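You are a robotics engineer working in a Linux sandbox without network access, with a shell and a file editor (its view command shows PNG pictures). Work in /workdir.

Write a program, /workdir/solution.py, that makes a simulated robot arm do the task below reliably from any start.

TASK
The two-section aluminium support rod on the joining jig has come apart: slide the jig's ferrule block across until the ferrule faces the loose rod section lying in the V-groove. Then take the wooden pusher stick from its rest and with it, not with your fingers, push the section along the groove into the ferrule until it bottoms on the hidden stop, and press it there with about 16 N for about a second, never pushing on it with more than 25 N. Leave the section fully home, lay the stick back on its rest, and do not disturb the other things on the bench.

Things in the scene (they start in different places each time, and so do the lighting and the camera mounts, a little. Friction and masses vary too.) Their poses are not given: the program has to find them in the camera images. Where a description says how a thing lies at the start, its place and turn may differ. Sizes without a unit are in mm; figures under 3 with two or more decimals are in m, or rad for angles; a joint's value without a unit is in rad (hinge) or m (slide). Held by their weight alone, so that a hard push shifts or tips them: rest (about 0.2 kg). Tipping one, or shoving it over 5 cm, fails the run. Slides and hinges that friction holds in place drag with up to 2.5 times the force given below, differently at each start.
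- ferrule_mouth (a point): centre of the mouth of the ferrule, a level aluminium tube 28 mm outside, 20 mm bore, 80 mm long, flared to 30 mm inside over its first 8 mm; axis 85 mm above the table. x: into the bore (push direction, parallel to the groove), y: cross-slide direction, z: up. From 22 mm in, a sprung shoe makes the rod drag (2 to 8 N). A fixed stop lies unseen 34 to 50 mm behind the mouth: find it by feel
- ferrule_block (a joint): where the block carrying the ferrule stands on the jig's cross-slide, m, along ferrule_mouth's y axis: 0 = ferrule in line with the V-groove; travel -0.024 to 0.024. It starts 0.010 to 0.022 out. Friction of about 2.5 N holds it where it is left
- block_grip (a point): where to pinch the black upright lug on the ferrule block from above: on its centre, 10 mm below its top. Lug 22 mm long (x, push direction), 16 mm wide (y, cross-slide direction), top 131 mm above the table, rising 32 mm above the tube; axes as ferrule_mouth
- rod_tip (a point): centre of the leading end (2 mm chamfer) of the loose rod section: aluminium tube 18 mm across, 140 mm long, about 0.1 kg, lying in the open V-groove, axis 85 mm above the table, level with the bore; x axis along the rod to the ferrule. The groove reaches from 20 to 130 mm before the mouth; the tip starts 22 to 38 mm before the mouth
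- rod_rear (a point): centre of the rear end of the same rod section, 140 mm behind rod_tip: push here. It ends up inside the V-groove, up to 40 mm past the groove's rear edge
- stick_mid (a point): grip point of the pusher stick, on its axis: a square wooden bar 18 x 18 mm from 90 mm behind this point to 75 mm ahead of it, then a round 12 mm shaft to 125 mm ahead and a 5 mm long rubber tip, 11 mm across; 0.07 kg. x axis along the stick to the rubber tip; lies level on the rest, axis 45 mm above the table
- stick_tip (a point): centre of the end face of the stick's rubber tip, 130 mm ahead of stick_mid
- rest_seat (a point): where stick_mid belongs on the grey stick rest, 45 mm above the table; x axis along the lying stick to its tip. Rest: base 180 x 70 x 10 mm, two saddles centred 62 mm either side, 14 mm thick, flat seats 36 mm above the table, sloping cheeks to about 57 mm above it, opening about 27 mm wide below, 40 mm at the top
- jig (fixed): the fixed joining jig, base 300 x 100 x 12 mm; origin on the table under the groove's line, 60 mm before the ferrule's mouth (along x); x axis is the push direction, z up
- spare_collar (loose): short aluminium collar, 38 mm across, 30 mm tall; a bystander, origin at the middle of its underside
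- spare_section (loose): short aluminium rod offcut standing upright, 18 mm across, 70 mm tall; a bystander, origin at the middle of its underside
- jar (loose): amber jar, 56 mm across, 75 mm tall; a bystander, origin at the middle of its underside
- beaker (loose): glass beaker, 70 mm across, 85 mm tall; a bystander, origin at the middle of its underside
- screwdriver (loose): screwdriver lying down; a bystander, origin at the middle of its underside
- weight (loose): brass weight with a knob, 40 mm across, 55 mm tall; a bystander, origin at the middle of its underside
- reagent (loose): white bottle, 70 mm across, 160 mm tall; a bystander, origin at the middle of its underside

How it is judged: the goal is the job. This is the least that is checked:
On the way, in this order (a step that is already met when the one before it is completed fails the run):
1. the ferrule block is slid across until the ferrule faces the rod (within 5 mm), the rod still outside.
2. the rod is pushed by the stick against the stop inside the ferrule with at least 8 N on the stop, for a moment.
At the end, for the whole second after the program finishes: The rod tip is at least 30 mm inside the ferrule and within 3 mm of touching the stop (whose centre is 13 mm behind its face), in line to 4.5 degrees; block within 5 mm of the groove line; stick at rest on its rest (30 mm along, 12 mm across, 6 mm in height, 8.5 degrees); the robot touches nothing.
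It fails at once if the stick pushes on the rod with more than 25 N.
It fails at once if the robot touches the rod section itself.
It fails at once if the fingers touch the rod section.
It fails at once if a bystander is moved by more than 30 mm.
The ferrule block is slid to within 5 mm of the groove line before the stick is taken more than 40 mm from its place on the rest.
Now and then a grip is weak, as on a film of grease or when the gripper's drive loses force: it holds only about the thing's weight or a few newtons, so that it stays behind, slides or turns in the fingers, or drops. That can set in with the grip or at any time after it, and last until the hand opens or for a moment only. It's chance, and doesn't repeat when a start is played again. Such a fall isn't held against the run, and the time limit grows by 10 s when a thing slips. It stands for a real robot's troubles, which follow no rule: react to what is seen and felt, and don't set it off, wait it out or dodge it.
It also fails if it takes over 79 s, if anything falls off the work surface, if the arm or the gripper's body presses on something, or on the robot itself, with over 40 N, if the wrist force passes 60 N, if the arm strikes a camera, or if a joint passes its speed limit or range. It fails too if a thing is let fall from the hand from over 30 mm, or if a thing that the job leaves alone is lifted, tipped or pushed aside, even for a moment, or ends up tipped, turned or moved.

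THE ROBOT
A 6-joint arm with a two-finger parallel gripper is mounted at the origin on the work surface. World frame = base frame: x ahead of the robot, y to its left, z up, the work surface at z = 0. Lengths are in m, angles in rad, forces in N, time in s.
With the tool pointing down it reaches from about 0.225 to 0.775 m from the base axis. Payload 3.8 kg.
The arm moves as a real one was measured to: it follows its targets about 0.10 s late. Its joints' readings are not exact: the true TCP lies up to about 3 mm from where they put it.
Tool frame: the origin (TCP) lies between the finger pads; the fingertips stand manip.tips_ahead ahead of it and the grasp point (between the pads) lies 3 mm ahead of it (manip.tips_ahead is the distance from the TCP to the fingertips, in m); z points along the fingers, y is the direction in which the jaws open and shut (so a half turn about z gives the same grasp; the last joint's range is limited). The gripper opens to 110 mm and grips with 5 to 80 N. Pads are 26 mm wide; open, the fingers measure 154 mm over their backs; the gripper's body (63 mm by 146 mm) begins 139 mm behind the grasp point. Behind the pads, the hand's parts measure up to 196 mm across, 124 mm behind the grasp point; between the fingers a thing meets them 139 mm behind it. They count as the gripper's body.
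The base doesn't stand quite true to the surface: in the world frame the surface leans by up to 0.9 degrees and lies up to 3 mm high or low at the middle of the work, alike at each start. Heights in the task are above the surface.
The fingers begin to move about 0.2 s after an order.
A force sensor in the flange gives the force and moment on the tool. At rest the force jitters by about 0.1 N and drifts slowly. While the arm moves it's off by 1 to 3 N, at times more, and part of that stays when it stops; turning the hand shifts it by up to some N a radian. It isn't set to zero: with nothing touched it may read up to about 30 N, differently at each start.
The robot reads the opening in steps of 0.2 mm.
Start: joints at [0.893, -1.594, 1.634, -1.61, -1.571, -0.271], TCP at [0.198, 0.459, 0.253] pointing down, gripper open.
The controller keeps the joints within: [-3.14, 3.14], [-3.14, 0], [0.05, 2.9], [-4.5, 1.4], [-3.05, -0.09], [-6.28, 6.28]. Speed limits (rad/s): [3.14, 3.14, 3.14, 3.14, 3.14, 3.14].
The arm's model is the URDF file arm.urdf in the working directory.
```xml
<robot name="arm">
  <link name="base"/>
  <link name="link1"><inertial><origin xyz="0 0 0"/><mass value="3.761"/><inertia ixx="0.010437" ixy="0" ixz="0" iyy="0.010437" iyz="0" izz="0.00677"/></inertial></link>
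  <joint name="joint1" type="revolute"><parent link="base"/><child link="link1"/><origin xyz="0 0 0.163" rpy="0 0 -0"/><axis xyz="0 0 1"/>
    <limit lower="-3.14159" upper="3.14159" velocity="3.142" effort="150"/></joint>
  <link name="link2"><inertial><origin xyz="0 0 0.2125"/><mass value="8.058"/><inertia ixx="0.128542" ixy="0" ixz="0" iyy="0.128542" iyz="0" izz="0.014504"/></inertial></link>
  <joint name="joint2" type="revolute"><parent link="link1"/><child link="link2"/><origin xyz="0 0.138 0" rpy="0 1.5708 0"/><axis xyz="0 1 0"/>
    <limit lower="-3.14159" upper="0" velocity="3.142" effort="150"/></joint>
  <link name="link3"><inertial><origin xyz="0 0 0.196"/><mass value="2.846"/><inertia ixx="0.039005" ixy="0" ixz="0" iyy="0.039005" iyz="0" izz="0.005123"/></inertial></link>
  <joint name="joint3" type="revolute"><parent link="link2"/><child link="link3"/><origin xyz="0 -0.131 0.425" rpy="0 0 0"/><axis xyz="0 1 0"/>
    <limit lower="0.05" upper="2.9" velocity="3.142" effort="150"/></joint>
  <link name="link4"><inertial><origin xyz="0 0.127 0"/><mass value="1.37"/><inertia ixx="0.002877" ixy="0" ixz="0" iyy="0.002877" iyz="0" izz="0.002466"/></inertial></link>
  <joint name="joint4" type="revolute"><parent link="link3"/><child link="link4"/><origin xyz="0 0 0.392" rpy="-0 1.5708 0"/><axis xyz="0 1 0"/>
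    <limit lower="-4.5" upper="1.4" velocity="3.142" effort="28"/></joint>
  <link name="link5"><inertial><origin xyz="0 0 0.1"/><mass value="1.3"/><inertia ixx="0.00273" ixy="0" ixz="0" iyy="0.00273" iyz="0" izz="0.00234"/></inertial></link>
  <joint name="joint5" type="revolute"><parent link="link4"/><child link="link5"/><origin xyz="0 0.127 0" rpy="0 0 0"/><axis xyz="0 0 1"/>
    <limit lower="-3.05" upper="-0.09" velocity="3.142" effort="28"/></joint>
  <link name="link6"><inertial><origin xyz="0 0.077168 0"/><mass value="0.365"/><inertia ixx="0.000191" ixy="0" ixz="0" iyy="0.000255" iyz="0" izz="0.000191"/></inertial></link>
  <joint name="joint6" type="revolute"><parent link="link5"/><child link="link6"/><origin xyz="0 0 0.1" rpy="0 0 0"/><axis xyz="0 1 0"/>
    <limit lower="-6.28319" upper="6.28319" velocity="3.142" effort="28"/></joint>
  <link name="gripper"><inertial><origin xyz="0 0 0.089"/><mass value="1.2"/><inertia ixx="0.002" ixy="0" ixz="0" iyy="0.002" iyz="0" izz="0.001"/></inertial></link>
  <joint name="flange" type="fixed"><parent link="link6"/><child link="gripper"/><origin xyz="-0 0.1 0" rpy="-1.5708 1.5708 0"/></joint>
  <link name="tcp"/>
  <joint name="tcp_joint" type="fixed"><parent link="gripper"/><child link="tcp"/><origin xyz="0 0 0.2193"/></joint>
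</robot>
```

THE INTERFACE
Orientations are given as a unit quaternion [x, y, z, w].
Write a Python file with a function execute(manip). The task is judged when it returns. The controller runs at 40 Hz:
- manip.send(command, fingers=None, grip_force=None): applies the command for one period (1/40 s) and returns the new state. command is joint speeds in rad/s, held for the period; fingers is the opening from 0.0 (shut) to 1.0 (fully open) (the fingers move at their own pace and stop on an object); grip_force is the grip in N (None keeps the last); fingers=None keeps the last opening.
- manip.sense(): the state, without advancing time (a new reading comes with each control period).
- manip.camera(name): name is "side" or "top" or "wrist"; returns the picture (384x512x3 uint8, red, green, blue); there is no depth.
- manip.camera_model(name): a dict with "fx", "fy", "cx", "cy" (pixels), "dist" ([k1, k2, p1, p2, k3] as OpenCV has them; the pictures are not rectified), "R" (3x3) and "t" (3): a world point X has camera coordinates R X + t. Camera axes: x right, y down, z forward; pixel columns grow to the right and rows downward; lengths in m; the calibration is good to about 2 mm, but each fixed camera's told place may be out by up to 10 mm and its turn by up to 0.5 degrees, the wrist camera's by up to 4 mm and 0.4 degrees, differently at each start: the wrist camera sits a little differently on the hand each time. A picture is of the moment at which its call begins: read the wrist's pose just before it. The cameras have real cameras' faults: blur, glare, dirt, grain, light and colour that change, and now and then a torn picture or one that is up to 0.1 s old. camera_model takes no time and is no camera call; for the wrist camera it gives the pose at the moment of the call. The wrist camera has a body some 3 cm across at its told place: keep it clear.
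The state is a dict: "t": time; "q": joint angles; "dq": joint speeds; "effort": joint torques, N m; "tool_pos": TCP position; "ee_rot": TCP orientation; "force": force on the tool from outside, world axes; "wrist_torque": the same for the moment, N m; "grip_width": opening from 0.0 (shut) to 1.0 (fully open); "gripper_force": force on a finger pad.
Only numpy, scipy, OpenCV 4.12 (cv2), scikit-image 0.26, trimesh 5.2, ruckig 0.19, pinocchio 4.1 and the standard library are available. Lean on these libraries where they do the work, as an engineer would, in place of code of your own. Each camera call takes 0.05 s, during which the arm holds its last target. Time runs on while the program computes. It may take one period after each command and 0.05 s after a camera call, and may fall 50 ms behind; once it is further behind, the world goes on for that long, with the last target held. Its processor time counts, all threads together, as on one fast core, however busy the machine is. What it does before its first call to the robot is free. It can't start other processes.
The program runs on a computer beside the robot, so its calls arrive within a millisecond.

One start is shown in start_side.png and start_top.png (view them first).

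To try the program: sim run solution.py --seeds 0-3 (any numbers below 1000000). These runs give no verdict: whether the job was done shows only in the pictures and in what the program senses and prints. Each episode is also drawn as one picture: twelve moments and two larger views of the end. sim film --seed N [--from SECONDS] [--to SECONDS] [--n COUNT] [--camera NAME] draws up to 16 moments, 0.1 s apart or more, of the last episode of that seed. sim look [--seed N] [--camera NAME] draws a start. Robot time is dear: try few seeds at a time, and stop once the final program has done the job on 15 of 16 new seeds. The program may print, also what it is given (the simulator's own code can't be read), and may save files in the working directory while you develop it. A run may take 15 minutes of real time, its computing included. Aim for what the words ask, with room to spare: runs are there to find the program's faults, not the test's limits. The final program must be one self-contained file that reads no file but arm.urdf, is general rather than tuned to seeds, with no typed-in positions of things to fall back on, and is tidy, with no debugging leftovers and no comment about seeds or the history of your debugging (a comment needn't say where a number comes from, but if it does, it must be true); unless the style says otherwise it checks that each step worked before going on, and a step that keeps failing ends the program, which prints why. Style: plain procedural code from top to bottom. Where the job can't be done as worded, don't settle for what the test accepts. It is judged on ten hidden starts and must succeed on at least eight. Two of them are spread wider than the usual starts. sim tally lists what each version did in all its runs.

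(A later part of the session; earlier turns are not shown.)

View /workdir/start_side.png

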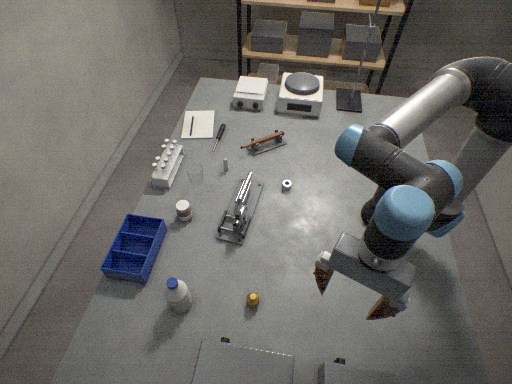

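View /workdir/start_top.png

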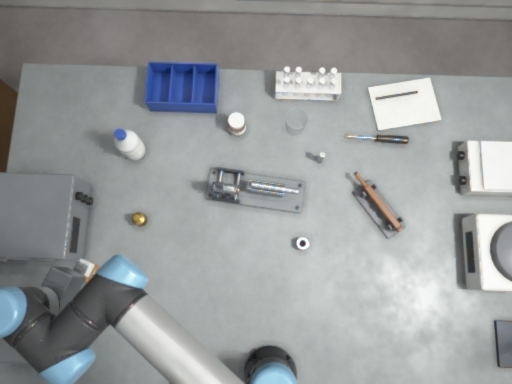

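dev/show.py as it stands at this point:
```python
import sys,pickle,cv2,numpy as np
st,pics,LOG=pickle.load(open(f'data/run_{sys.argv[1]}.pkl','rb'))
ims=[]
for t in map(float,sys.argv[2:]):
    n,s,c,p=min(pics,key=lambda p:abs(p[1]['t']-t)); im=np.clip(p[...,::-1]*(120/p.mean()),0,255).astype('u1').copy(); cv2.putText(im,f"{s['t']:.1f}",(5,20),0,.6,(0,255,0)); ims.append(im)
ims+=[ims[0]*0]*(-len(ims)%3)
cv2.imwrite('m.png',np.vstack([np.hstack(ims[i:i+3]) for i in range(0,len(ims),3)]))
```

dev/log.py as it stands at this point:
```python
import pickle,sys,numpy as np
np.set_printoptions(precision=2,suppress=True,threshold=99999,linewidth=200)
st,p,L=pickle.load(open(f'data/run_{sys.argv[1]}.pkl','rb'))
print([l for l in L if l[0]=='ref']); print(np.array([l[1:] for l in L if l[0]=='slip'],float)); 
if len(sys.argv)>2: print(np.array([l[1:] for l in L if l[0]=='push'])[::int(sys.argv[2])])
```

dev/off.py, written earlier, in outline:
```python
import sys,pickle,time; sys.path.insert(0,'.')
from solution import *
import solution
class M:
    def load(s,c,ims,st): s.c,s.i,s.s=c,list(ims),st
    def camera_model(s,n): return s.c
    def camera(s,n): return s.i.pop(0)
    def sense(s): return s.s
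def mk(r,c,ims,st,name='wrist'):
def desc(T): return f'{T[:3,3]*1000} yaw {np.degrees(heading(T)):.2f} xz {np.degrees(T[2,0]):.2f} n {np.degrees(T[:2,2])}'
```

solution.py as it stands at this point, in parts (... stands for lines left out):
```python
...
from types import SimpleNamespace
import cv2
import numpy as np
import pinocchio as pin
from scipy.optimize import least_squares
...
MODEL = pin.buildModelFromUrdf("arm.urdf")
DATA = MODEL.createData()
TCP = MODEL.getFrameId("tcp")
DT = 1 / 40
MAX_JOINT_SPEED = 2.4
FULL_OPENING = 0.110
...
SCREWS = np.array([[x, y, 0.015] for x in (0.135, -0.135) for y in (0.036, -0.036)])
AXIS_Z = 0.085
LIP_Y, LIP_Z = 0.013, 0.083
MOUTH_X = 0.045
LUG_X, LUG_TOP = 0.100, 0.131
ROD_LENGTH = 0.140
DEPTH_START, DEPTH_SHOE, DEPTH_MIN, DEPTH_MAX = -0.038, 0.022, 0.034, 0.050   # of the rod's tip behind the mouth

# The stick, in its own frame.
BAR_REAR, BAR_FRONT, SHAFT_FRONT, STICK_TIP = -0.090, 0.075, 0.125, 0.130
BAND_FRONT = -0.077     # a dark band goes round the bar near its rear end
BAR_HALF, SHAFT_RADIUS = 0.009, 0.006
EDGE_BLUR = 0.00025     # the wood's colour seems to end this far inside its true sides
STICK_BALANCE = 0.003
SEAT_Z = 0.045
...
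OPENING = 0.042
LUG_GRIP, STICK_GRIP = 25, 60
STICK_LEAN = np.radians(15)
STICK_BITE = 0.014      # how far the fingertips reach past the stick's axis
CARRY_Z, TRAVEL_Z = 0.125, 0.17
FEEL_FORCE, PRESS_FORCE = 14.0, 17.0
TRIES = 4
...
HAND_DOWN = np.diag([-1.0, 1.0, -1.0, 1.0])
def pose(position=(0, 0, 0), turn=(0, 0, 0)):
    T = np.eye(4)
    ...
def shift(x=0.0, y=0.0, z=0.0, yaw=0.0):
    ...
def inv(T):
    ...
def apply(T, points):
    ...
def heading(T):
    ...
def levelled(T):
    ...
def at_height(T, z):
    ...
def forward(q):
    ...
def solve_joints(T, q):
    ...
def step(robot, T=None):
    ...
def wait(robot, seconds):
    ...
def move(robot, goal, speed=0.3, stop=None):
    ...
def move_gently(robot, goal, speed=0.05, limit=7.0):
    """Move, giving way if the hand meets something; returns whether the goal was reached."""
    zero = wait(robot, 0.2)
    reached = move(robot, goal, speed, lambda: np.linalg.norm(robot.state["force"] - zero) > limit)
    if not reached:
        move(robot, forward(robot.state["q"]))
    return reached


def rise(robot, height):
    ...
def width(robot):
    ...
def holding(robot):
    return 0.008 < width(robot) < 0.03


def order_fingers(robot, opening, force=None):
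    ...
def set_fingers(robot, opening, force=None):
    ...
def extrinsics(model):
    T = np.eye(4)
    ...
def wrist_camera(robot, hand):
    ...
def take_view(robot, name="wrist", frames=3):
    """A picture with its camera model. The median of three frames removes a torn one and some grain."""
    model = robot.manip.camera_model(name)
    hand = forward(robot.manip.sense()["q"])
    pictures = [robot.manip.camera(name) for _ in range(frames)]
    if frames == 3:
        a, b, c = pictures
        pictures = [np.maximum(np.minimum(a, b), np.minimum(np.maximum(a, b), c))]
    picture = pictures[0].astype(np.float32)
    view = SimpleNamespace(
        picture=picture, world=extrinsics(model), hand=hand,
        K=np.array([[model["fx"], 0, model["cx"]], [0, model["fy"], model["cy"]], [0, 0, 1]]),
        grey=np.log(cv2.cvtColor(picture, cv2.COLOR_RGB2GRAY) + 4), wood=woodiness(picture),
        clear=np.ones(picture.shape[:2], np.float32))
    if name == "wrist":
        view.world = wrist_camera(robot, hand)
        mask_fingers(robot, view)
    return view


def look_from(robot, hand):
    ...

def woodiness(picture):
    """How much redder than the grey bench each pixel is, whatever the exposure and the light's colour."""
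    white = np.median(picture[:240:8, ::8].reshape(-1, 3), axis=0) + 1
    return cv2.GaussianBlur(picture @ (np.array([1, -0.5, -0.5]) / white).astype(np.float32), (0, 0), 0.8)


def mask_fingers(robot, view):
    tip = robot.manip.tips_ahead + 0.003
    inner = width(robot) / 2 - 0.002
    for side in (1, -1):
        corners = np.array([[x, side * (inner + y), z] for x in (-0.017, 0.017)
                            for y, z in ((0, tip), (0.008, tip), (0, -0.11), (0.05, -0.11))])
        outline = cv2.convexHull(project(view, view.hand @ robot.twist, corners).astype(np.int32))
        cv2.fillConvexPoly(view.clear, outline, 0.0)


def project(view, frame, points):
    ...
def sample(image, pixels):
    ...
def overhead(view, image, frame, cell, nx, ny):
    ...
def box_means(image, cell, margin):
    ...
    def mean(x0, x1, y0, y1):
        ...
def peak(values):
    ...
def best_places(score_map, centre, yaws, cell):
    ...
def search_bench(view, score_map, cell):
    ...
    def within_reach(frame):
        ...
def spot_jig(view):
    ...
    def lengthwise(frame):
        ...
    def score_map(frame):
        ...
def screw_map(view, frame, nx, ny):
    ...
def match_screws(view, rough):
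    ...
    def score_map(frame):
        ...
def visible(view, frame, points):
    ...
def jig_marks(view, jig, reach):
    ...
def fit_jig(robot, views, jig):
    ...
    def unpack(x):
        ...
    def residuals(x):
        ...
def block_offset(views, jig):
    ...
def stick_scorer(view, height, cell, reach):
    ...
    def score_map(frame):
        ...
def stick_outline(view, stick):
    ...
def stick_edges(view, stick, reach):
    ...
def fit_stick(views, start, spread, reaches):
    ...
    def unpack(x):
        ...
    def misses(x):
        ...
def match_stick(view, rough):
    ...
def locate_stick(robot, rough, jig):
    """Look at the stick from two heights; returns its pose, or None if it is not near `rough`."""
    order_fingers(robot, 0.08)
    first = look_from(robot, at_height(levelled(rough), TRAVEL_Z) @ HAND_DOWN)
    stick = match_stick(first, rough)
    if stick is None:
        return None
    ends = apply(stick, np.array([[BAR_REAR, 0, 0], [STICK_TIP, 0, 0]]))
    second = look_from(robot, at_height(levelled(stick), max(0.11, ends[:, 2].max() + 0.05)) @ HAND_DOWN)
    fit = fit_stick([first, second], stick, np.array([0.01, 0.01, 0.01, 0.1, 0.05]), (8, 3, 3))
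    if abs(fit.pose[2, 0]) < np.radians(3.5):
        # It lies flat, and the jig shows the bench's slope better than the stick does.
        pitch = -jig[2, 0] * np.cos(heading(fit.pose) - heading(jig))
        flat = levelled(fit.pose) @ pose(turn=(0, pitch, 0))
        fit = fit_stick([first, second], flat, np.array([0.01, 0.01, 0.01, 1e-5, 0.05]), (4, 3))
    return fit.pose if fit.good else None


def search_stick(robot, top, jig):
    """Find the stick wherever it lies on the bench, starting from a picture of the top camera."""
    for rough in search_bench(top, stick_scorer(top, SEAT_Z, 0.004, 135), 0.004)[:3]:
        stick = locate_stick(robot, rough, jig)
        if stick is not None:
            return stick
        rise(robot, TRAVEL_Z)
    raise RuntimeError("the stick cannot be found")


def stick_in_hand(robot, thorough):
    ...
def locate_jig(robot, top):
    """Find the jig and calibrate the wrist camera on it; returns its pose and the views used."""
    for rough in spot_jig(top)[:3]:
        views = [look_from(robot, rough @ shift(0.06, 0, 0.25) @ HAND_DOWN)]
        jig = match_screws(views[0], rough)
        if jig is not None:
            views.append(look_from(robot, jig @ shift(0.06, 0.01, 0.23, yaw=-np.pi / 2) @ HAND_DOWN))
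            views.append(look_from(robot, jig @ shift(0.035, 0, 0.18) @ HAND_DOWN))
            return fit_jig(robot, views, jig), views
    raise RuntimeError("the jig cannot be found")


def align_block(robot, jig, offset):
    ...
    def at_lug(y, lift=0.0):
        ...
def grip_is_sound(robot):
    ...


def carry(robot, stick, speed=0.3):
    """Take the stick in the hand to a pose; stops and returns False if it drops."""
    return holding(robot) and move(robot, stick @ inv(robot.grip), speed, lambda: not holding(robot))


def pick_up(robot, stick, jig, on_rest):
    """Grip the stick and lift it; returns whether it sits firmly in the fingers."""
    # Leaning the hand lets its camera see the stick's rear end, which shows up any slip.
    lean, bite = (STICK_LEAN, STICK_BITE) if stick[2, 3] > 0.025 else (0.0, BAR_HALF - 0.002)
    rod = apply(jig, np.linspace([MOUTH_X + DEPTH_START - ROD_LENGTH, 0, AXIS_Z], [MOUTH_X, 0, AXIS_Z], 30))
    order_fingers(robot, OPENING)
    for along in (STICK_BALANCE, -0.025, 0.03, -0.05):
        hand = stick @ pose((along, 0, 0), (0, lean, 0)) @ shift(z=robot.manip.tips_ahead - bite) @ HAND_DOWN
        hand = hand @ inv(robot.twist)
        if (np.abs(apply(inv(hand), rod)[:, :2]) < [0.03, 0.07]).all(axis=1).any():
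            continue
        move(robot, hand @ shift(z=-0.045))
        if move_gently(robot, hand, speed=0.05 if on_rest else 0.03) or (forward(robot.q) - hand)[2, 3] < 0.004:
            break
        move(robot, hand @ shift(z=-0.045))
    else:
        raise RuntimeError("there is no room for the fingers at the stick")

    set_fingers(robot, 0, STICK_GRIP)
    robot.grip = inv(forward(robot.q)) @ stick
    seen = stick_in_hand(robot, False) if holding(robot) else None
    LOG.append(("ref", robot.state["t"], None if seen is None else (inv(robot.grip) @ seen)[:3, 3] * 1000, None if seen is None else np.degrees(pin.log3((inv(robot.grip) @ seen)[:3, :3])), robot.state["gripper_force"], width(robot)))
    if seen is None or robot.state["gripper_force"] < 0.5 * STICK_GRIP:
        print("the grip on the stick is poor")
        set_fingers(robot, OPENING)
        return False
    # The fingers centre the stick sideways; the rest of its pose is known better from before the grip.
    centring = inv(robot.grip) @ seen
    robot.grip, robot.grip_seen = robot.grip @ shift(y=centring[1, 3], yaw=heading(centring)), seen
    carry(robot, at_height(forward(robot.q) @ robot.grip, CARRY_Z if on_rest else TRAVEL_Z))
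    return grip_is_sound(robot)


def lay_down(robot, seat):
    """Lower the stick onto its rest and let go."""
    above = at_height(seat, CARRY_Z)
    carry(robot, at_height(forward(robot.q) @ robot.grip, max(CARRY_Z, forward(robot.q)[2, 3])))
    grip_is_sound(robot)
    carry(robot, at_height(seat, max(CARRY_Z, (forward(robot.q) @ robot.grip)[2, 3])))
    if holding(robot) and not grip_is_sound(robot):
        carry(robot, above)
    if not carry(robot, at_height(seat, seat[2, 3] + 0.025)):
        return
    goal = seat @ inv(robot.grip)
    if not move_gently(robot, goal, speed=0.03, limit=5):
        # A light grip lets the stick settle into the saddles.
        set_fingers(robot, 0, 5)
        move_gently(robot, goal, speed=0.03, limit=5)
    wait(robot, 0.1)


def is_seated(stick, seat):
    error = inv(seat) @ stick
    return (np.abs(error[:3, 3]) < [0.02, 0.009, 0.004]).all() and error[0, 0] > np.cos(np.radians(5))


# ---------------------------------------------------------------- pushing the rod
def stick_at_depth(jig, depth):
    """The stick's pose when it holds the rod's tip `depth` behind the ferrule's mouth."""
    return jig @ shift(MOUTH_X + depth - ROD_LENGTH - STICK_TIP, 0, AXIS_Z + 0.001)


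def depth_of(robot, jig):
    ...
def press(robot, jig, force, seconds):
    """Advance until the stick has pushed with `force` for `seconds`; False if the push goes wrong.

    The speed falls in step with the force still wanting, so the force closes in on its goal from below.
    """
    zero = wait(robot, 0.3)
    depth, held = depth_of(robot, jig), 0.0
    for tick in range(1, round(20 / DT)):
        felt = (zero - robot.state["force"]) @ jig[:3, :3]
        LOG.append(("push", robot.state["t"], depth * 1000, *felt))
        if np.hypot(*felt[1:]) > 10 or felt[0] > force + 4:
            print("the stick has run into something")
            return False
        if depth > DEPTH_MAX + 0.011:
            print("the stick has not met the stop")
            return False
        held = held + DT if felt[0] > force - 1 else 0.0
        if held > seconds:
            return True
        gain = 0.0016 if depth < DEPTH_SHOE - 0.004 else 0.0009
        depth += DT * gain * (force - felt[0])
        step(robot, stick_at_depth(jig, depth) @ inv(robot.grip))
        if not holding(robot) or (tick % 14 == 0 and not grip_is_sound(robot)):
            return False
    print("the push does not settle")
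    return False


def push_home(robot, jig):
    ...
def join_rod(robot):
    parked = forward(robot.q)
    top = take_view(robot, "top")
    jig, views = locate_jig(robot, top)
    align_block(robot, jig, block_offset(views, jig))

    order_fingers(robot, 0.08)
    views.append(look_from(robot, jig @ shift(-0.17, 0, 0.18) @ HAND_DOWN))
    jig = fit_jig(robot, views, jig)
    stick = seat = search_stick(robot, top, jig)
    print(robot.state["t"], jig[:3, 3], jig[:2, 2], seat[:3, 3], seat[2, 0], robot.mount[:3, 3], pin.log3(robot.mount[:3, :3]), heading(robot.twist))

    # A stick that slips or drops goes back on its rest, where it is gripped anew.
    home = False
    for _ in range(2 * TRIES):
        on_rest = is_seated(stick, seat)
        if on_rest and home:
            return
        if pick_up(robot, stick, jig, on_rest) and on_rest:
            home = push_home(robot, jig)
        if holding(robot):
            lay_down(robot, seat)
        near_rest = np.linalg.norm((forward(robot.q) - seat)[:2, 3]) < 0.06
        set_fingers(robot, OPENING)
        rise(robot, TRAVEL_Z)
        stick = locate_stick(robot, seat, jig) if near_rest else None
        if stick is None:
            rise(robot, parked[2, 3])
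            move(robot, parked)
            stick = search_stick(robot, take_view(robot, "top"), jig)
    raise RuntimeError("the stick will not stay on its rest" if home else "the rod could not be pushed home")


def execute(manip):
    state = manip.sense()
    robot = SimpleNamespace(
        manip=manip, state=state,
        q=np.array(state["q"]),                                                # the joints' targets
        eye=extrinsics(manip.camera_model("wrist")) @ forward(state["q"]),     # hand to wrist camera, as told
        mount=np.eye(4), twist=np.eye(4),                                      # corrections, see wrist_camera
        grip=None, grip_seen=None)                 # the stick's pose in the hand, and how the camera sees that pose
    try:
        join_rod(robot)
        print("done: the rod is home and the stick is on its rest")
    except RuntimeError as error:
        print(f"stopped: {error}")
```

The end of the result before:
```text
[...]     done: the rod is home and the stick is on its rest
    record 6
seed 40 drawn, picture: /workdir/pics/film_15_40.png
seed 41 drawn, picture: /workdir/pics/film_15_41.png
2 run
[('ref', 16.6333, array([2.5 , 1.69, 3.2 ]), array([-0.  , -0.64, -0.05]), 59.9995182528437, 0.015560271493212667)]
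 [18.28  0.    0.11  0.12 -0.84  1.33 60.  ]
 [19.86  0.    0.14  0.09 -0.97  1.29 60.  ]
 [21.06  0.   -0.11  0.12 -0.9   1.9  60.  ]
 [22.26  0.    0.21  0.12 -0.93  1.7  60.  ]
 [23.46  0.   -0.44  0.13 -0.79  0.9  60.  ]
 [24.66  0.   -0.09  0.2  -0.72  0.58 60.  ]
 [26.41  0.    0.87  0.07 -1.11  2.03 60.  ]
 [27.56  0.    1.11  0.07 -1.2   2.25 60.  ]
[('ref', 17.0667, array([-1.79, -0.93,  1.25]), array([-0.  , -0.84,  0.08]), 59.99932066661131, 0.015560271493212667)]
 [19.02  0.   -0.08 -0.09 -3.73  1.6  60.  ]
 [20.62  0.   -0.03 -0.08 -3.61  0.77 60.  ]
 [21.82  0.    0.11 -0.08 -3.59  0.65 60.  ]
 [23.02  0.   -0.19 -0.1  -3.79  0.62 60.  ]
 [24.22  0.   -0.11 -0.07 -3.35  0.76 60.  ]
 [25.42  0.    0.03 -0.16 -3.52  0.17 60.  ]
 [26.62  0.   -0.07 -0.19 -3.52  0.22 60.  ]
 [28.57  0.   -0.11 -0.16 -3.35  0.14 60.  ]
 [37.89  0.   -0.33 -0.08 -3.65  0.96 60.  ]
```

```bash
cd /workdir; sed -i 's/0, AXIS_Z + 0.001)/0, AXIS_Z + 0.002)/; /if home: PROBE/d' solution.py
mk(){ cat solution.py dev/wrap.py > dev/$1.py; cat >> dev/$1.py <<E
_n=[0]
def HOOK(s,k):
    st=s.m.sense(); pushes=[l for l in LOG if l[0]=='push']; slips=[l for l in LOG if l[0]=='slip']
    if _n[0]==0 and ($2): _n[0]=1; print('FAULT',st['t'])
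    if _n[0]:
        _n[0]+=1
        if _n[0]==$3: return $4
    return k
E
}
mk fa "len(slips)>=1" 14 "dict(fingers=0.24)"
mk fb "len(pushes)>0 and pushes[-1][2]>25" 2 "dict(fingers=0.24)"
mk fc "len(pushes)>0 and pushes[-1][2]>25" 2 "dict(fingers=0.0,grip_force=5)"
sed -i 's/0.008 < width(robot) < 0.03$/0.008 < width(robot) < 0.022/' solution.py dev/f?.py
sim run dev/fa.py --seeds 50; sim run dev/fb.py --seeds 51; sim run dev/fc.py --seeds 52
```

```text
seed 50: ran (58.59 s, 0.82 s of it while the program computed)
  peaks (forces smoothed over 0.04 s; joint_speed as a share of its limit): {'wrist_N': 16.71, 'joint_speed': 0.69}
  printed:
    the ferrule is -0.4 mm from the groove's line
    14.25 [ 0.5202  0.2278 -0.0082] [-0.0058 -0.0009] [ 0.4579 -0.2398  0.0421] -7.045875540568479e-05 [ 0.0004 -0.0027  0.0001] [-0.0066 -0.0016  0.0005] -0.01953065027663429
    FAULT 17.15
    the stick is no longer in the fingers
    the stick has slipped in the fingers 29.075 (np.float64(0.042546842254051864), array([ 0.0015, -0.0002,  0.0043]), array([0.    , 0.1787, 0.0023]))
    the rod is 44.9 mm in: on its stop
    done: the rod is home and the stick is on its rest
    record 8
seed 50 drawn, picture: /workdir/pics/film_16_50.png
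1 run
seed 51: ran (64.71 s, 0.93 s of it while the program computed)
  peaks (forces smoothed over 0.04 s; joint_speed as a share of its limit): {'wrist_N': 24.5, 'joint_speed': 0.69}
  printed:
    the ferrule is 0.1 mm from the groove's line
    14.9083 [ 0.496   0.1106 -0.0108] [-0.0022  0.0169] [ 0.4234 -0.3638  0.0399] -0.014108602011435137 [-0.0023 -0.0035  0.0003] [-0.0019 -0.0012  0.0009] -0.01452030893781522
    FAULT 23.7583
    the rod is 45.3 mm in: on its stop
    done: the rod is home and the stick is on its rest
    record 9
seed 51 drawn, picture: /workdir/pics/film_17_51.png
1 run
seed 52: ran (58.03 s, 0.98 s of it while the program computed)
  peaks (forces smoothed over 0.04 s; joint_speed as a share of its limit): {'wrist_N': 16.97, 'joint_speed': 0.69}
  printed:
    the ferrule is -0.1 mm from the groove's line
    14.3667 [ 0.4981  0.1732 -0.0112] [-0.006  -0.0051] [ 0.4683 -0.2557  0.0385] 0.0036192644443449277 [-0.0015  0.0031  0.0007] [-0.0013  0.0002  0.0011] -0.014177261214301969
    FAULT 23.5417
    the stick has slipped in the fingers 27.6667 (np.float64(0.009183742180138788), array([-0.0068,  0.0001,  0.0012]), array([-0.0002, -0.0388, -0.0006]))
    the rod is 50.0 mm in: on its stop
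    done: the rod is home and the stick is on its rest
    record 10
seed 52 drawn, picture: /workdir/pics/film_18_52.png
1 run
```

```bash
cd /workdir; python3 dev/show.py 8 22 23.3 25 27 28.3 29 30.5 32 35; cp m.png m2.png; python3 dev/show.py 9 23.6 28 29.5 31 32.5 34 35.5 38 41; python3 -c "
import pickle,numpy as np
np.set_printoptions(precision=3,suppress=True)
st,p,L=pickle.load(open('data/run_9.pkl','rb'))
print(sorted({round(x[1]['t'],0) for x in p}))
for s in st[::8]:
  if 23<s['t']<42: print(round(s['t'],1),s['tool_pos'],s['force'].round(1),round(s['grip_width']*110,1))
"; python3 dev/log.py 9 | head -1;  python3 dev/log.py 8 | head -8
```

View /workdir/m2.png

View /workdir/m.png

```text
[0.0, 2.0, 4.0, 6.0, 11.0, 12.0, 14.0, 15.0, 17.0, 18.0, 19.0, 20.0, 21.0, 22.0, 23.0, 24.0, 28.0, 30.0, 31.0, 34.0, 35.0, 36.0, 41.0, 42.0, 44.0, 45.0, 46.0, 47.0, 48.0, 49.0, 50.0, 51.0, 52.0, 53.0, 54.0, 55.0, 57.0, 58.0, 62.0, 63.0]
23.1 [ 0.468 -0.088  0.087] [ 2.4 -4.6  3. ] 17.0
23.4 [ 0.468 -0.086  0.087] [ 2.3 -4.8  3.7] 17.0
23.6 [ 0.469 -0.083  0.087] [ 2.3 -4.9  3.2] 17.0
23.8 [ 0.469 -0.081  0.087] [ 2.5 -5.2  3.6] 17.0
24.1 [ 0.469 -0.079  0.087] [ 2.3 -4.5  4. ] 25.7
24.3 [ 0.469 -0.078  0.087] [ 2.4 -4.7  3.8] 34.4
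24.5 [ 0.469 -0.078  0.087] [ 2.3 -4.5  3.9] 41.8
24.7 [ 0.469 -0.078  0.088] [ 2.3 -4.8  2.9] 42.0
24.9 [ 0.469 -0.078  0.113] [ 2.5 -4.1  3.1] 42.0
25.1 [ 0.47  -0.079  0.158] [ 3.2 -4.6  4.8] 42.0
25.3 [ 0.469 -0.078  0.171] [ 3.1 -4.5  3.1] 42.0
25.5 [ 0.469 -0.078  0.196] [ 2.6 -5.   2.2] 42.0
25.7 [ 0.47  -0.079  0.241] [ 1.7 -5.2  5.9] 42.0
25.9 [ 0.469 -0.078  0.253] [ 2.6 -4.6  3.7] 42.0
26.1 [ 0.465 -0.071  0.253] [ 3.6 -5.9  3.9] 42.0
26.3 [ 0.45  -0.04   0.253] [ 5.  -5.   3.4] 42.0
26.5 [0.42  0.02  0.253] [ 4.2 -5.5  4.4] 42.0
26.7 [0.378 0.104 0.253] [ 3.5 -4.1  4.9] 42.0
26.9 [0.329 0.202 0.253] [ 1.9 -5.8  4.8] 42.0
27.1 [0.281 0.297 0.253] [ 3.1 -4.4  3.5] 42.0
27.3 [0.24  0.376 0.253] [ 2.3 -3.8  5.4] 42.0
27.5 [0.213 0.43  0.253] [ 2.6 -3.   4. ] 42.0
27.7 [0.2   0.455 0.253] [ 2.1 -3.8  4.4] 42.0
28.2 [0.198 0.459 0.253] [ 2.7 -4.8  4.1] 42.0
28.4 [0.2   0.455 0.252] [ 2.  -3.5  4.9] 67.1
28.6 [0.211 0.431 0.249] [ 1.5 -2.1  3.5] 79.8
28.8 [0.235 0.377 0.241] [ 1.2 -2.6  4.2] 80.0
29.0 [0.272 0.297 0.229] [ 1.  -4.6  3.1] 80.0
29.2 [0.317 0.2   0.214] [ 2.  -4.9  3.8] 80.0
29.4 [0.361 0.101 0.199] [ 2.6 -4.7  5.8] 80.0
29.6 [0.4   0.015 0.186] [ 4.1 -3.8  4. ] 80.0
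29.8 [ 0.428 -0.047  0.176] [ 3.1 -4.8  2.4] 80.0
30.0 [ 0.442 -0.079  0.171] [ 3.  -4.7  4.3] 80.0
30.2 [ 0.446 -0.087  0.17 ] [ 2.3 -4.4  4. ] 80.0
30.4 [ 0.446 -0.088  0.17 ] [ 2.1 -4.3  4. ] 80.0
30.8 [ 0.447 -0.089  0.164] [ 1.4 -3.7  7.4] 80.0
31.0 [ 0.45  -0.099  0.128] [ 2.  -5.3  2.9] 80.0
31.2 [ 0.451 -0.103  0.11 ] [ 2.6 -4.2  4.6] 80.0
31.5 [ 0.451 -0.103  0.11 ] [ 2.2 -4.4  4.8] 80.0
31.7 [ 0.451 -0.104  0.101] [ 3.  -4.1  6.3] 70.9
31.9 [ 0.45  -0.105  0.073] [ 1.5 -5.4  2.9] 42.6
32.1 [ 0.45  -0.105  0.069] [ 2.2 -4.3  4.3] 42.0
32.3 [ 0.45  -0.105  0.069] [ 2.1 -4.9  4.3] 42.0
32.5 [ 0.45  -0.105  0.067] [ 2.5 -4.4  4.4] 42.0
32.7 [ 0.451 -0.104  0.06 ] [ 2.6 -4.7  5.1] 42.0
32.9 [ 0.451 -0.104  0.05 ] [ 2.2 -4.7  4.6] 42.0
33.1 [ 0.451 -0.103  0.039] [ 2.3 -5.   4.2] 42.0
33.3 [ 0.452 -0.102  0.031] [ 2.3 -4.6  4.4] 42.0
33.5 [ 0.452 -0.102  0.026] [ 2.5 -5.1  4. ] 42.0
33.7 [ 0.452 -0.101  0.025] [ 2.4 -4.9  4.2] 42.0
33.9 [ 0.452 -0.101  0.025] [ 2.1 -4.5  4.2] 25.1
34.2 [ 0.452 -0.101  0.025] [ 2.2 -4.6  4.1] 13.9
34.4 [ 0.451 -0.101  0.034] [ 1.9 -4.9  0.8] 13.9
34.6 [ 0.452 -0.102  0.086] [ 2.  -4.4  2.7] 13.9
34.8 [ 0.452 -0.102  0.153] [ 2.7 -4.5  4. ] 13.9
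35.0 [ 0.452 -0.102  0.185] [ 2.2 -4.8  3.4] 13.9
35.2 [ 0.452 -0.101  0.194] [ 2.7 -5.2  3.3] 13.9
35.5 [ 0.452 -0.104  0.2  ] [ 2.4 -2.6  3.1] 13.9
35.7 [ 0.448 -0.138  0.2  ] [ 2.5 -2.   3.4] 13.9
35.9 [ 0.44  -0.218  0.2  ] [ 1.3 -2.9  2.7] 13.9
36.1 [ 0.431 -0.306  0.2  ] [ 2.7 -5.4  4.2] 13.9
36.3 [ 0.426 -0.354  0.2  ] [ 1.4 -5.3  3.9] 13.9
36.5 [ 0.425 -0.361  0.199] [ 2.5 -4.4  5.2] 13.9
36.7 [ 0.425 -0.361  0.167] [ 2.5 -5.3  6.1] 13.9
36.9 [ 0.425 -0.361  0.108] [ 2.7 -4.1  2.6] 13.9
37.1 [ 0.425 -0.361  0.081] [ 2.4 -4.4  2.8] 13.9
37.3 [ 0.425 -0.361  0.08 ] [ 2.3 -4.4  3.9] 13.9
37.5 [ 0.425 -0.361  0.078] [ 1.7 -4.1  3.8] 13.9
37.7 [ 0.425 -0.361  0.071] [ 1.9 -4.6  4.1] 13.9
37.9 [ 0.425 -0.361  0.061] [ 2.7 -4.2  3.5] 13.9
38.1 [ 0.425 -0.361  0.056] [ 0.2 -1.8 16.5] 13.9
38.3 [ 0.425 -0.361  0.056] [ 2.5 -4.8  7.6] 13.9
38.5 [ 0.425 -0.361  0.056] [ 2.6 -4.7  5.9] 17.4
38.7 [ 0.425 -0.361  0.056] [ 2.3 -4.6  5.8] 17.4
38.9 [ 0.425 -0.361  0.056] [ 2.7 -4.7  5.7] 17.4
39.1 [ 0.425 -0.361  0.056] [ 1.2 -3.5 10.3] 17.4
39.3 [ 0.425 -0.361  0.056] [ 1.5 -3.3  9.8] 17.4
39.5 [ 0.425 -0.361  0.056] [ 1.9 -4.1  6.3] 17.4
39.7 [ 0.425 -0.361  0.056] [ 2.2 -4.3  4.5] 26.5
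39.9 [ 0.425 -0.361  0.056] [ 2.1 -4.1  4.3] 41.8
40.1 [ 0.425 -0.361  0.056] [ 2.6 -4.7  3.3] 42.0
40.3 [ 0.425 -0.361  0.081] [ 3.1 -5.   2.3] 42.0
40.5 [ 0.425 -0.362  0.137] [ 2.6 -4.5  4.3] 42.0
40.7 [ 0.425 -0.362  0.168] [ 2.1 -4.5  4.4] 42.0
40.9 [ 0.424 -0.362  0.17 ] [ 2.3 -4.4  3.7] 45.1
41.1 [ 0.423 -0.364  0.17 ] [ 2.6 -4.3  3.8] 79.0
41.5 [ 0.423 -0.364  0.169] [ 2.3 -3.8  4.8] 80.0
41.7 [ 0.424 -0.364  0.143] [ 2.4 -4.7  4.6] 80.0
41.9 [ 0.424 -0.362  0.112] [ 2.3 -4.2  3. ] 80.0
[('ref', 17.1333, array([-0.28, -0.22,  1.96]), array([-0.  , -0.14, -0.09]), 59.999926475211396, 0.015560271493212667), ('ref', 34.0583, array([ 2.33, -0.48, -3.51]), array([-0.  , -7.89,  0.09]), 60.04641231115656, 0.013943619909502263), ('ref', 44.3083, array([-1.64, -0.37,  2.6 ]), array([ 0.  , -1.64,  0.02]), 60.000231869144045, 0.014145701357466062)]
[('ref', 16.45, array([ 2.58, -0.54,  3.18]), array([-0.  ,  0.16, -0.32]), 59.99942965309003, 0.015560271493212667), ('ref', 27.925, array([-2.42,  0.14,  2.68]), array([-0.  , -5.03, -0.64]), 59.41081421915442, 0.015560271493212667), ('ref', 38.3, array([ 1.31, -0.1 ,  2.57]), array([-0.  ,  0.17, -0.64]), 59.99960017639751, 0.015560271493212667)]
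[[17.1   0.    0.18  0.19  2.78  2.65 60.  ]
 [28.77  0.   -1.05  0.03 -2.06  5.75 59.4 ]
 [29.07  0.   -0.31  0.07 -3.16  7.78 59.4 ]
 [29.07  1.   42.55  0.05 -3.11  8.53 59.4 ]
 [30.25  0.   -0.    0.37  0.61 -1.37 59.39]
 [38.95  0.   -0.88  0.13  3.09  0.57 60.  ]
 [40.23  0.   -0.87 -0.07  1.63  1.57 60.  ]
```

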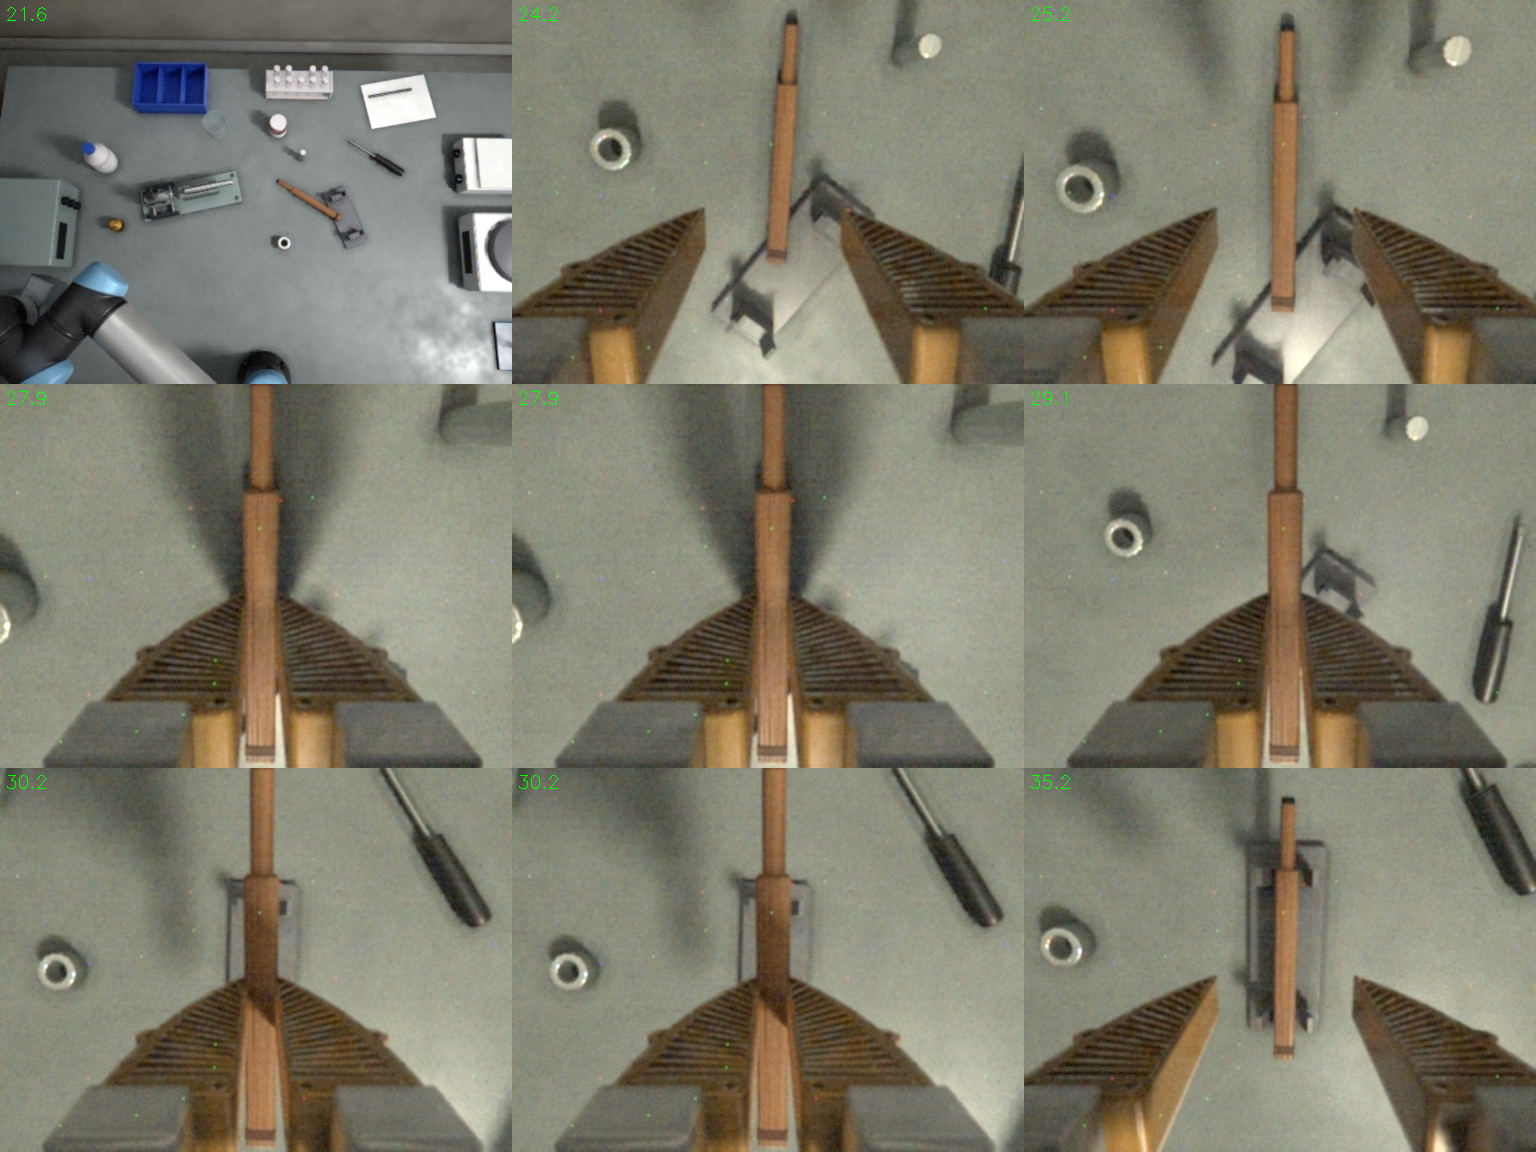

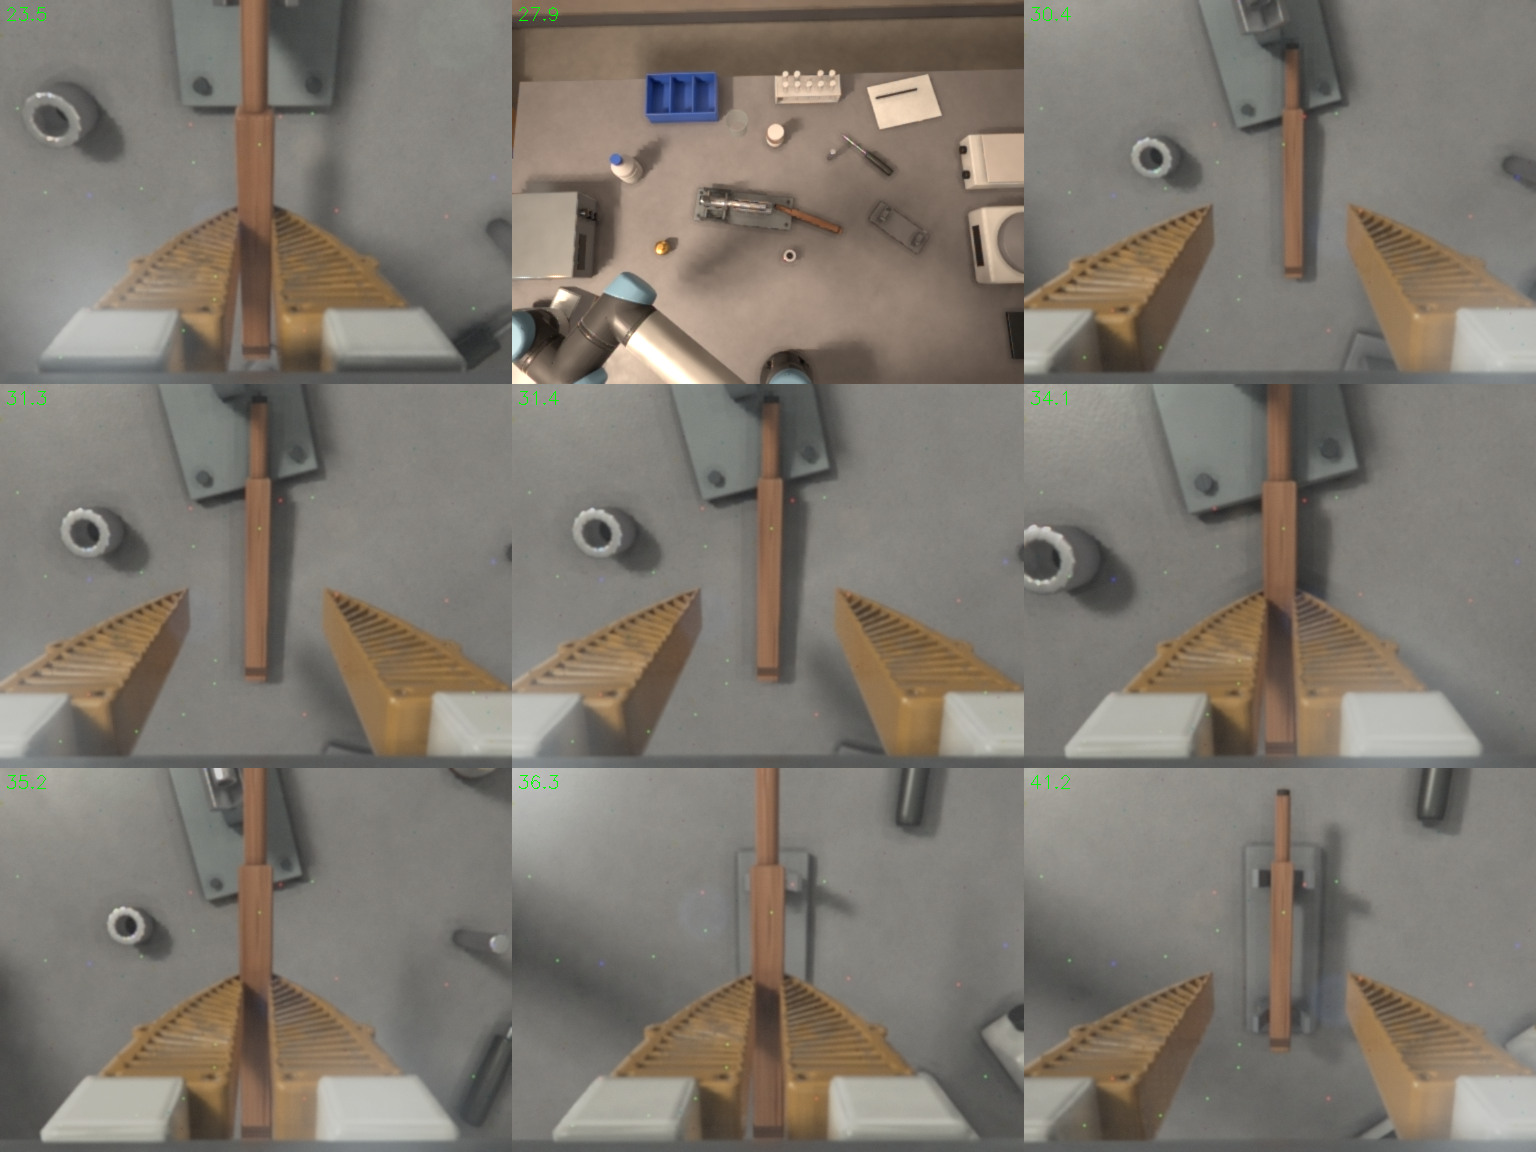

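```bash
cd /workdir; cat > dev/o5.py <<'E'
from off import *
for run in [0,1,2,3,4,5,8,9,10]:
    st,pics,L=pickle.load(open(f'data/run_{run}.pkl','rb'))
    w=[p for p in pics if p[0]=='wrist']; r=SimpleNamespace(manip=M(),mount=np.eye(4),twist=np.eye(4)); r.eye=extrinsics(w[0][2])@forward(w[0][1]['q'])
    g=lambda i:mk(r,w[3*i][2],[p[3] for p in w[3*i:3*i+3]],w[3*i][1])
    top=mk(r,pics[0][2],[p[3] for p in pics[:3]],pics[0][1],'top')
    V=[g(i) for i in (0,1,2,4)]; jig=fit_jig(r,V,match_screws(V[0],spot_jig(top)[0]))
    d=np.abs(np.diff(np.mean([v.grey[345:,200:320].mean(1) for v in V[:2]],0)))
    print(run,345.5+d.argmax(),d.max().round(3),project(V[0],V[0].hand@r.twist,np.array([-.0315,0,-.136])),inv(r.eye)[:3,3]*1000,r.mount[:3,3]*1000)
E
python3 dev/o5.py
```

```text
0 346.5 0.009 [235.15 343.3 ] [ -75.5    -1.01 -198.77] [-3.66 -0.74  0.32]
1 358.5 0.004 [256.06 354.84] [ -75.49   -1.01 -198.76] [-0.05  1.85  0.86]
2 378.5 0.003 [246.94 336.9 ] [ -75.5    -1.01 -198.76] [-1.61 -1.63  0.31]
3 358.5 0.006 [259.28 325.21] [ -75.5    -1.01 -198.77] [ 0.62 -4.5  -0.13]
4 377.5 0.069 [251.84 321.14] [ -75.5    -1.01 -198.76] [-0.82 -4.52  0.02]
5 376.5 0.121 [230.54 346.62] [ -75.51   -1.01 -198.76] [-4.63  0.29  0.63]
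8 352.5 0.008 [257.43 333.73] [ -75.49   -1.01 -198.76] [ 0.43 -2.69  0.11]
9 370.5 0.083 [242.38 326.73] [ -75.49   -1.02 -198.76] [-2.33 -3.53  0.27]
10 346.5 0.004 [247.41 361.99] [ -75.5    -1.01 -198.77] [-1.52  3.13  0.68]
```

```bash
cd /workdir; python3 - <<'E'
s=open('solution.py').read()
def rep(a,b):
    global s
    assert s.count(a)==1,(s.count(a),a); s=s.replace(a,b)
rep('''    if not reached:
        move(robot, forward(robot.state["q"]))
''','''    if not reached:
        step(robot, forward(robot.state["q"]))
        wait(robot, 0.15)
''')
rep('''def mask_fingers(robot, view):
''','''def first_hidden_row(views):
    """The gripper's body may cover the foot of the wrist picture: its edge is at the same row in all views."""
    start = 345
    edges = np.min([np.abs(np.diff(view.grey[start:, 200:320].mean(axis=1))) for view in views], axis=0)
    return start + int(edges.argmax()) - 2 if edges.max() > 0.02 else len(views[0].grey)


def mask_hand(robot, view):
    view.clear[robot.hidden_row:] = 0
''')
rep("        mask_fingers(robot, view)","        mask_hand(robot, view)")
rep('''            return fit_jig(robot, views, jig), views''','''            robot.hidden_row = first_hidden_row(views[:2])
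            return fit_jig(robot, views, jig), views''')
rep('''        grip=None,''','''        hidden_row=384,
        grip=None,''')
a=s.index("    ends = apply(stick, np.array([[BAR_REAR"); b=s.index("def search_stick")
s=s[:a]+'''    ends = apply(stick, np.array([[BAR_REAR, 0, 0], [STICK_TIP, 0, 0]]))
    close = at_height(levelled(stick), max(0.11, ends[:, 2].max() + 0.05))
    views = [first, look_from(robot, close @ HAND_DOWN)]
    fit = fit_stick(views, stick, np.array([0.01, 0.01, 0.01, 0.1, 0.05]), (8, 3, 3))
    if abs(fit.pose[2, 0]) < np.radians(4) and abs(fit.pose[2, 3] - jig[2, 3] - SEAT_Z) < 0.014:
        # It lies flat on its rest, and the jig shows the bench's slope better than the stick does.
        pitch = -jig[2, 0] * np.cos(heading(fit.pose) - heading(jig))
        flat = levelled(fit.pose) @ pose(turn=(0, pitch, 0))
        fit = fit_stick(views, flat, np.array([0.01, 0.01, 0.01, 1e-5, 0.05]), (4, 3))
    else:
        # It has fallen: views from either side show how it slants.
        views += [look_from(robot, close @ shift(0, side, 0.02) @ HAND_DOWN) for side in (0.03, -0.03)]
        fit = fit_stick(views, fit.pose, np.array([0.01, 0.01, 0.01, 0.1, 0.05]), (6, 3, 3))
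    return fit.pose if fit.good else None


'''+s[b:]
a=s.index("def pick_up"); b=s.index("    set_fingers(robot, 0, STICK_GRIP)")
s=s[:a]+'''def finger_room(robot, hand, jig, seat):
    """Whether the open fingers can come down to this pose without meeting the jig, the rod or the rest."""
    rest = seat @ shift(z=-SEAT_Z)
    for frame, tops in ((jig, JIG_TOPS), (rest, REST_TOPS)):
        for x0, x1, half_width, height in tops:
            grid = np.mgrid[x0:x1:40j, -half_width:half_width:15j, height:height:1j].reshape(3, -1).T
            x, y, z = apply(inv(hand) @ frame, grid).T
            above_tips = robot.manip.tips_ahead - z
            if ((above_tips > 0.002) & (np.abs(x) < 0.016) & (np.abs(y) < OPENING / 2 + 0.005 + 0.35 * above_tips)).any():
                return False
    return True


def pick_up(robot, stick, jig, seat):
    """Grip the stick and lift it; returns whether it sits firmly in the fingers."""
    on_rest = is_seated(stick, seat)
    # Leaning the hand lets its camera see the stick's rear end, which shows up any slip.
    lean, bite = (STICK_LEAN, STICK_BITE) if on_rest else (0.0, BAR_HALF - 0.002)
    order_fingers(robot, OPENING)
    for along in (STICK_BALANCE, -0.02, 0.022, -0.037, 0.037):
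        hand = (stick @ pose((along, 0, 0), (0, lean, 0)) @ shift(z=robot.manip.tips_ahead - bite)
                @ HAND_DOWN @ inv(robot.twist))
        if finger_room(robot, hand, jig, seat):
            move(robot, hand @ shift(z=-0.04))
            if move_gently(robot, hand, 0.05 if on_rest else 0.02) or (forward(robot.q) - hand)[2, 3] < 0.004:
                break
            move(robot, hand @ shift(z=-0.04))
    else:
        raise RuntimeError("there is no room for the fingers at the stick")

'''+s[b:]
rep("seen = stick_in_hand(robot, False) if","seen = stick_in_hand(robot, thorough=not on_rest) if")
rep("pick_up(robot, stick, jig, on_rest) and","pick_up(robot, stick, jig, seat) and")
rep('''# The stick, in its own frame.''','''# Tops of the jig and of the rest that the fingers must miss: from x, to x, half width, height.
JIG_TOPS = [(-0.150, 0.150, 0.050, 0.012), (-0.145, 0.045, 0.028, 0.100), (0.040, 0.130, 0.050, 0.131)]
REST_TOPS = [(-0.090, 0.090, 0.035, 0.010), (-0.069, -0.055, 0.030, 0.057), (0.055, 0.069, 0.030, 0.057)]

# The stick, in its own frame.''')
a=s.index("def lay_down"); b=s.index("def is_seated")
s=s[:a]+'''def lay_down(robot, seat):
    """Take the stick back and lower it onto its rest, allowing for any slip on the way."""
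    height = max(CARRY_Z, (forward(robot.q) @ robot.grip)[2, 3])
    carry(robot, at_height(forward(robot.q) @ robot.grip, height))
    for waypoint in (at_height(seat, height), seat @ shift(z=0.03), seat @ shift(z=0.015)):
        if holding(robot):
            grip_is_sound(robot)
        if not carry(robot, waypoint):
            return
    goal = seat @ inv(robot.grip)
    if not move_gently(robot, goal, speed=0.015, limit=5):
        # A light grip lets the stick settle into the saddles.
        set_fingers(robot, 0, 5)
        move_gently(robot, goal, speed=0.01, limit=5)
    wait(robot, 0.1)


'''+s[b:]
rep("        if not holding(robot) or (tick % 14 == 0 and not grip_is_sound(robot)):","        if (tick % 14 == 0 or not holding(robot)) and not grip_is_sound(robot):")
open('solution.py','w').write(s)
E
cat solution.py dev/wrap.py > dev/t.py; sim run dev/t.py --seeds 100-103
```

```text
seed 100: ran (37.39 s, 0.57 s of it while the program computed)
  peaks (forces smoothed over 0.04 s; joint_speed as a share of its limit): {'wrist_N': 17.04, 'joint_speed': 0.69}
  printed:
    the ferrule is -0.5 mm from the groove's line
    15.1917 [ 0.609   0.047  -0.0029] [-0.0123  0.002 ] [ 0.4249 -0.3727  0.043 ] 0.0005904121125479267 [-0.001   0.0022  0.0005] [-0.      0.0013  0.0014] -0.01780308356764923
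    the rod is 45.1 mm in: on its stop
    done: the rod is home and the stick is on its rest
    record 11
seed 101: ran (37.13 s, 0.6 s of it while the program computed)
  peaks (forces smoothed over 0.04 s; joint_speed as a share of its limit): {'wrist_N': 16.96, 'joint_speed': 0.69}
  printed:
    the ferrule is 0.3 mm from the groove's line
    14.4 [ 0.4827  0.1394 -0.0056] [-0.0113 -0.0041] [ 0.4104 -0.2091  0.042 ] 0.0009895785590191262 [-0.0004  0.0011  0.0004] [-0.0032  0.0001  0.0007] -0.00906249408484464
    the rod is 49.9 mm in: on its stop
    done: the rod is home and the stick is on its rest
    record 14
seed 102: ran (35.84 s, 0.42 s of it while the program computed)
  peaks (forces smoothed over 0.04 s; joint_speed as a share of its limit): {'wrist_N': 16.48, 'joint_speed': 0.69}
  printed:
    the ferrule is 0.6 mm from the groove's line
    14.3667 [ 0.5665  0.109  -0.0081] [-0.0044 -0.0067] [ 0.4763 -0.2089  0.039 ] 0.005268677424313302 [-0.0008 -0.0029  0.0001] [-0.0011  0.0021  0.0014] -0.012258436377063486
    the rod is 42.0 mm in: on its stop
    done: the rod is home and the stick is on its rest
    record 13
seed 103: ran (36.1 s, 0.53 s of it while the program computed)
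  peaks (forces smoothed over 0.04 s; joint_speed as a share of its limit): {'wrist_N': 16.85, 'joint_speed': 0.69}
  printed:
    the ferrule is 0.1 mm from the groove's line
    14.625 [ 0.5244  0.1927 -0.005 ] [-0.0085  0.0098] [ 0.4027 -0.2848  0.0423] -0.008653229276185281 [0.0002 0.001  0.0007] [-0.0022  0.0027  0.0014] -0.017379400435913142
    the rod is 36.6 mm in: on its stop
    done: the rod is home and the stick is on its rest
    record 12
seed 100 drawn, picture: /workdir/pics/film_22_100.png
seed 101 drawn, picture: /workdir/pics/film_22_101.png
seed 102 drawn, picture: /workdir/pics/film_22_102.png
seed 103 drawn, picture: /workdir/pics/film_22_103.png
4 run
```

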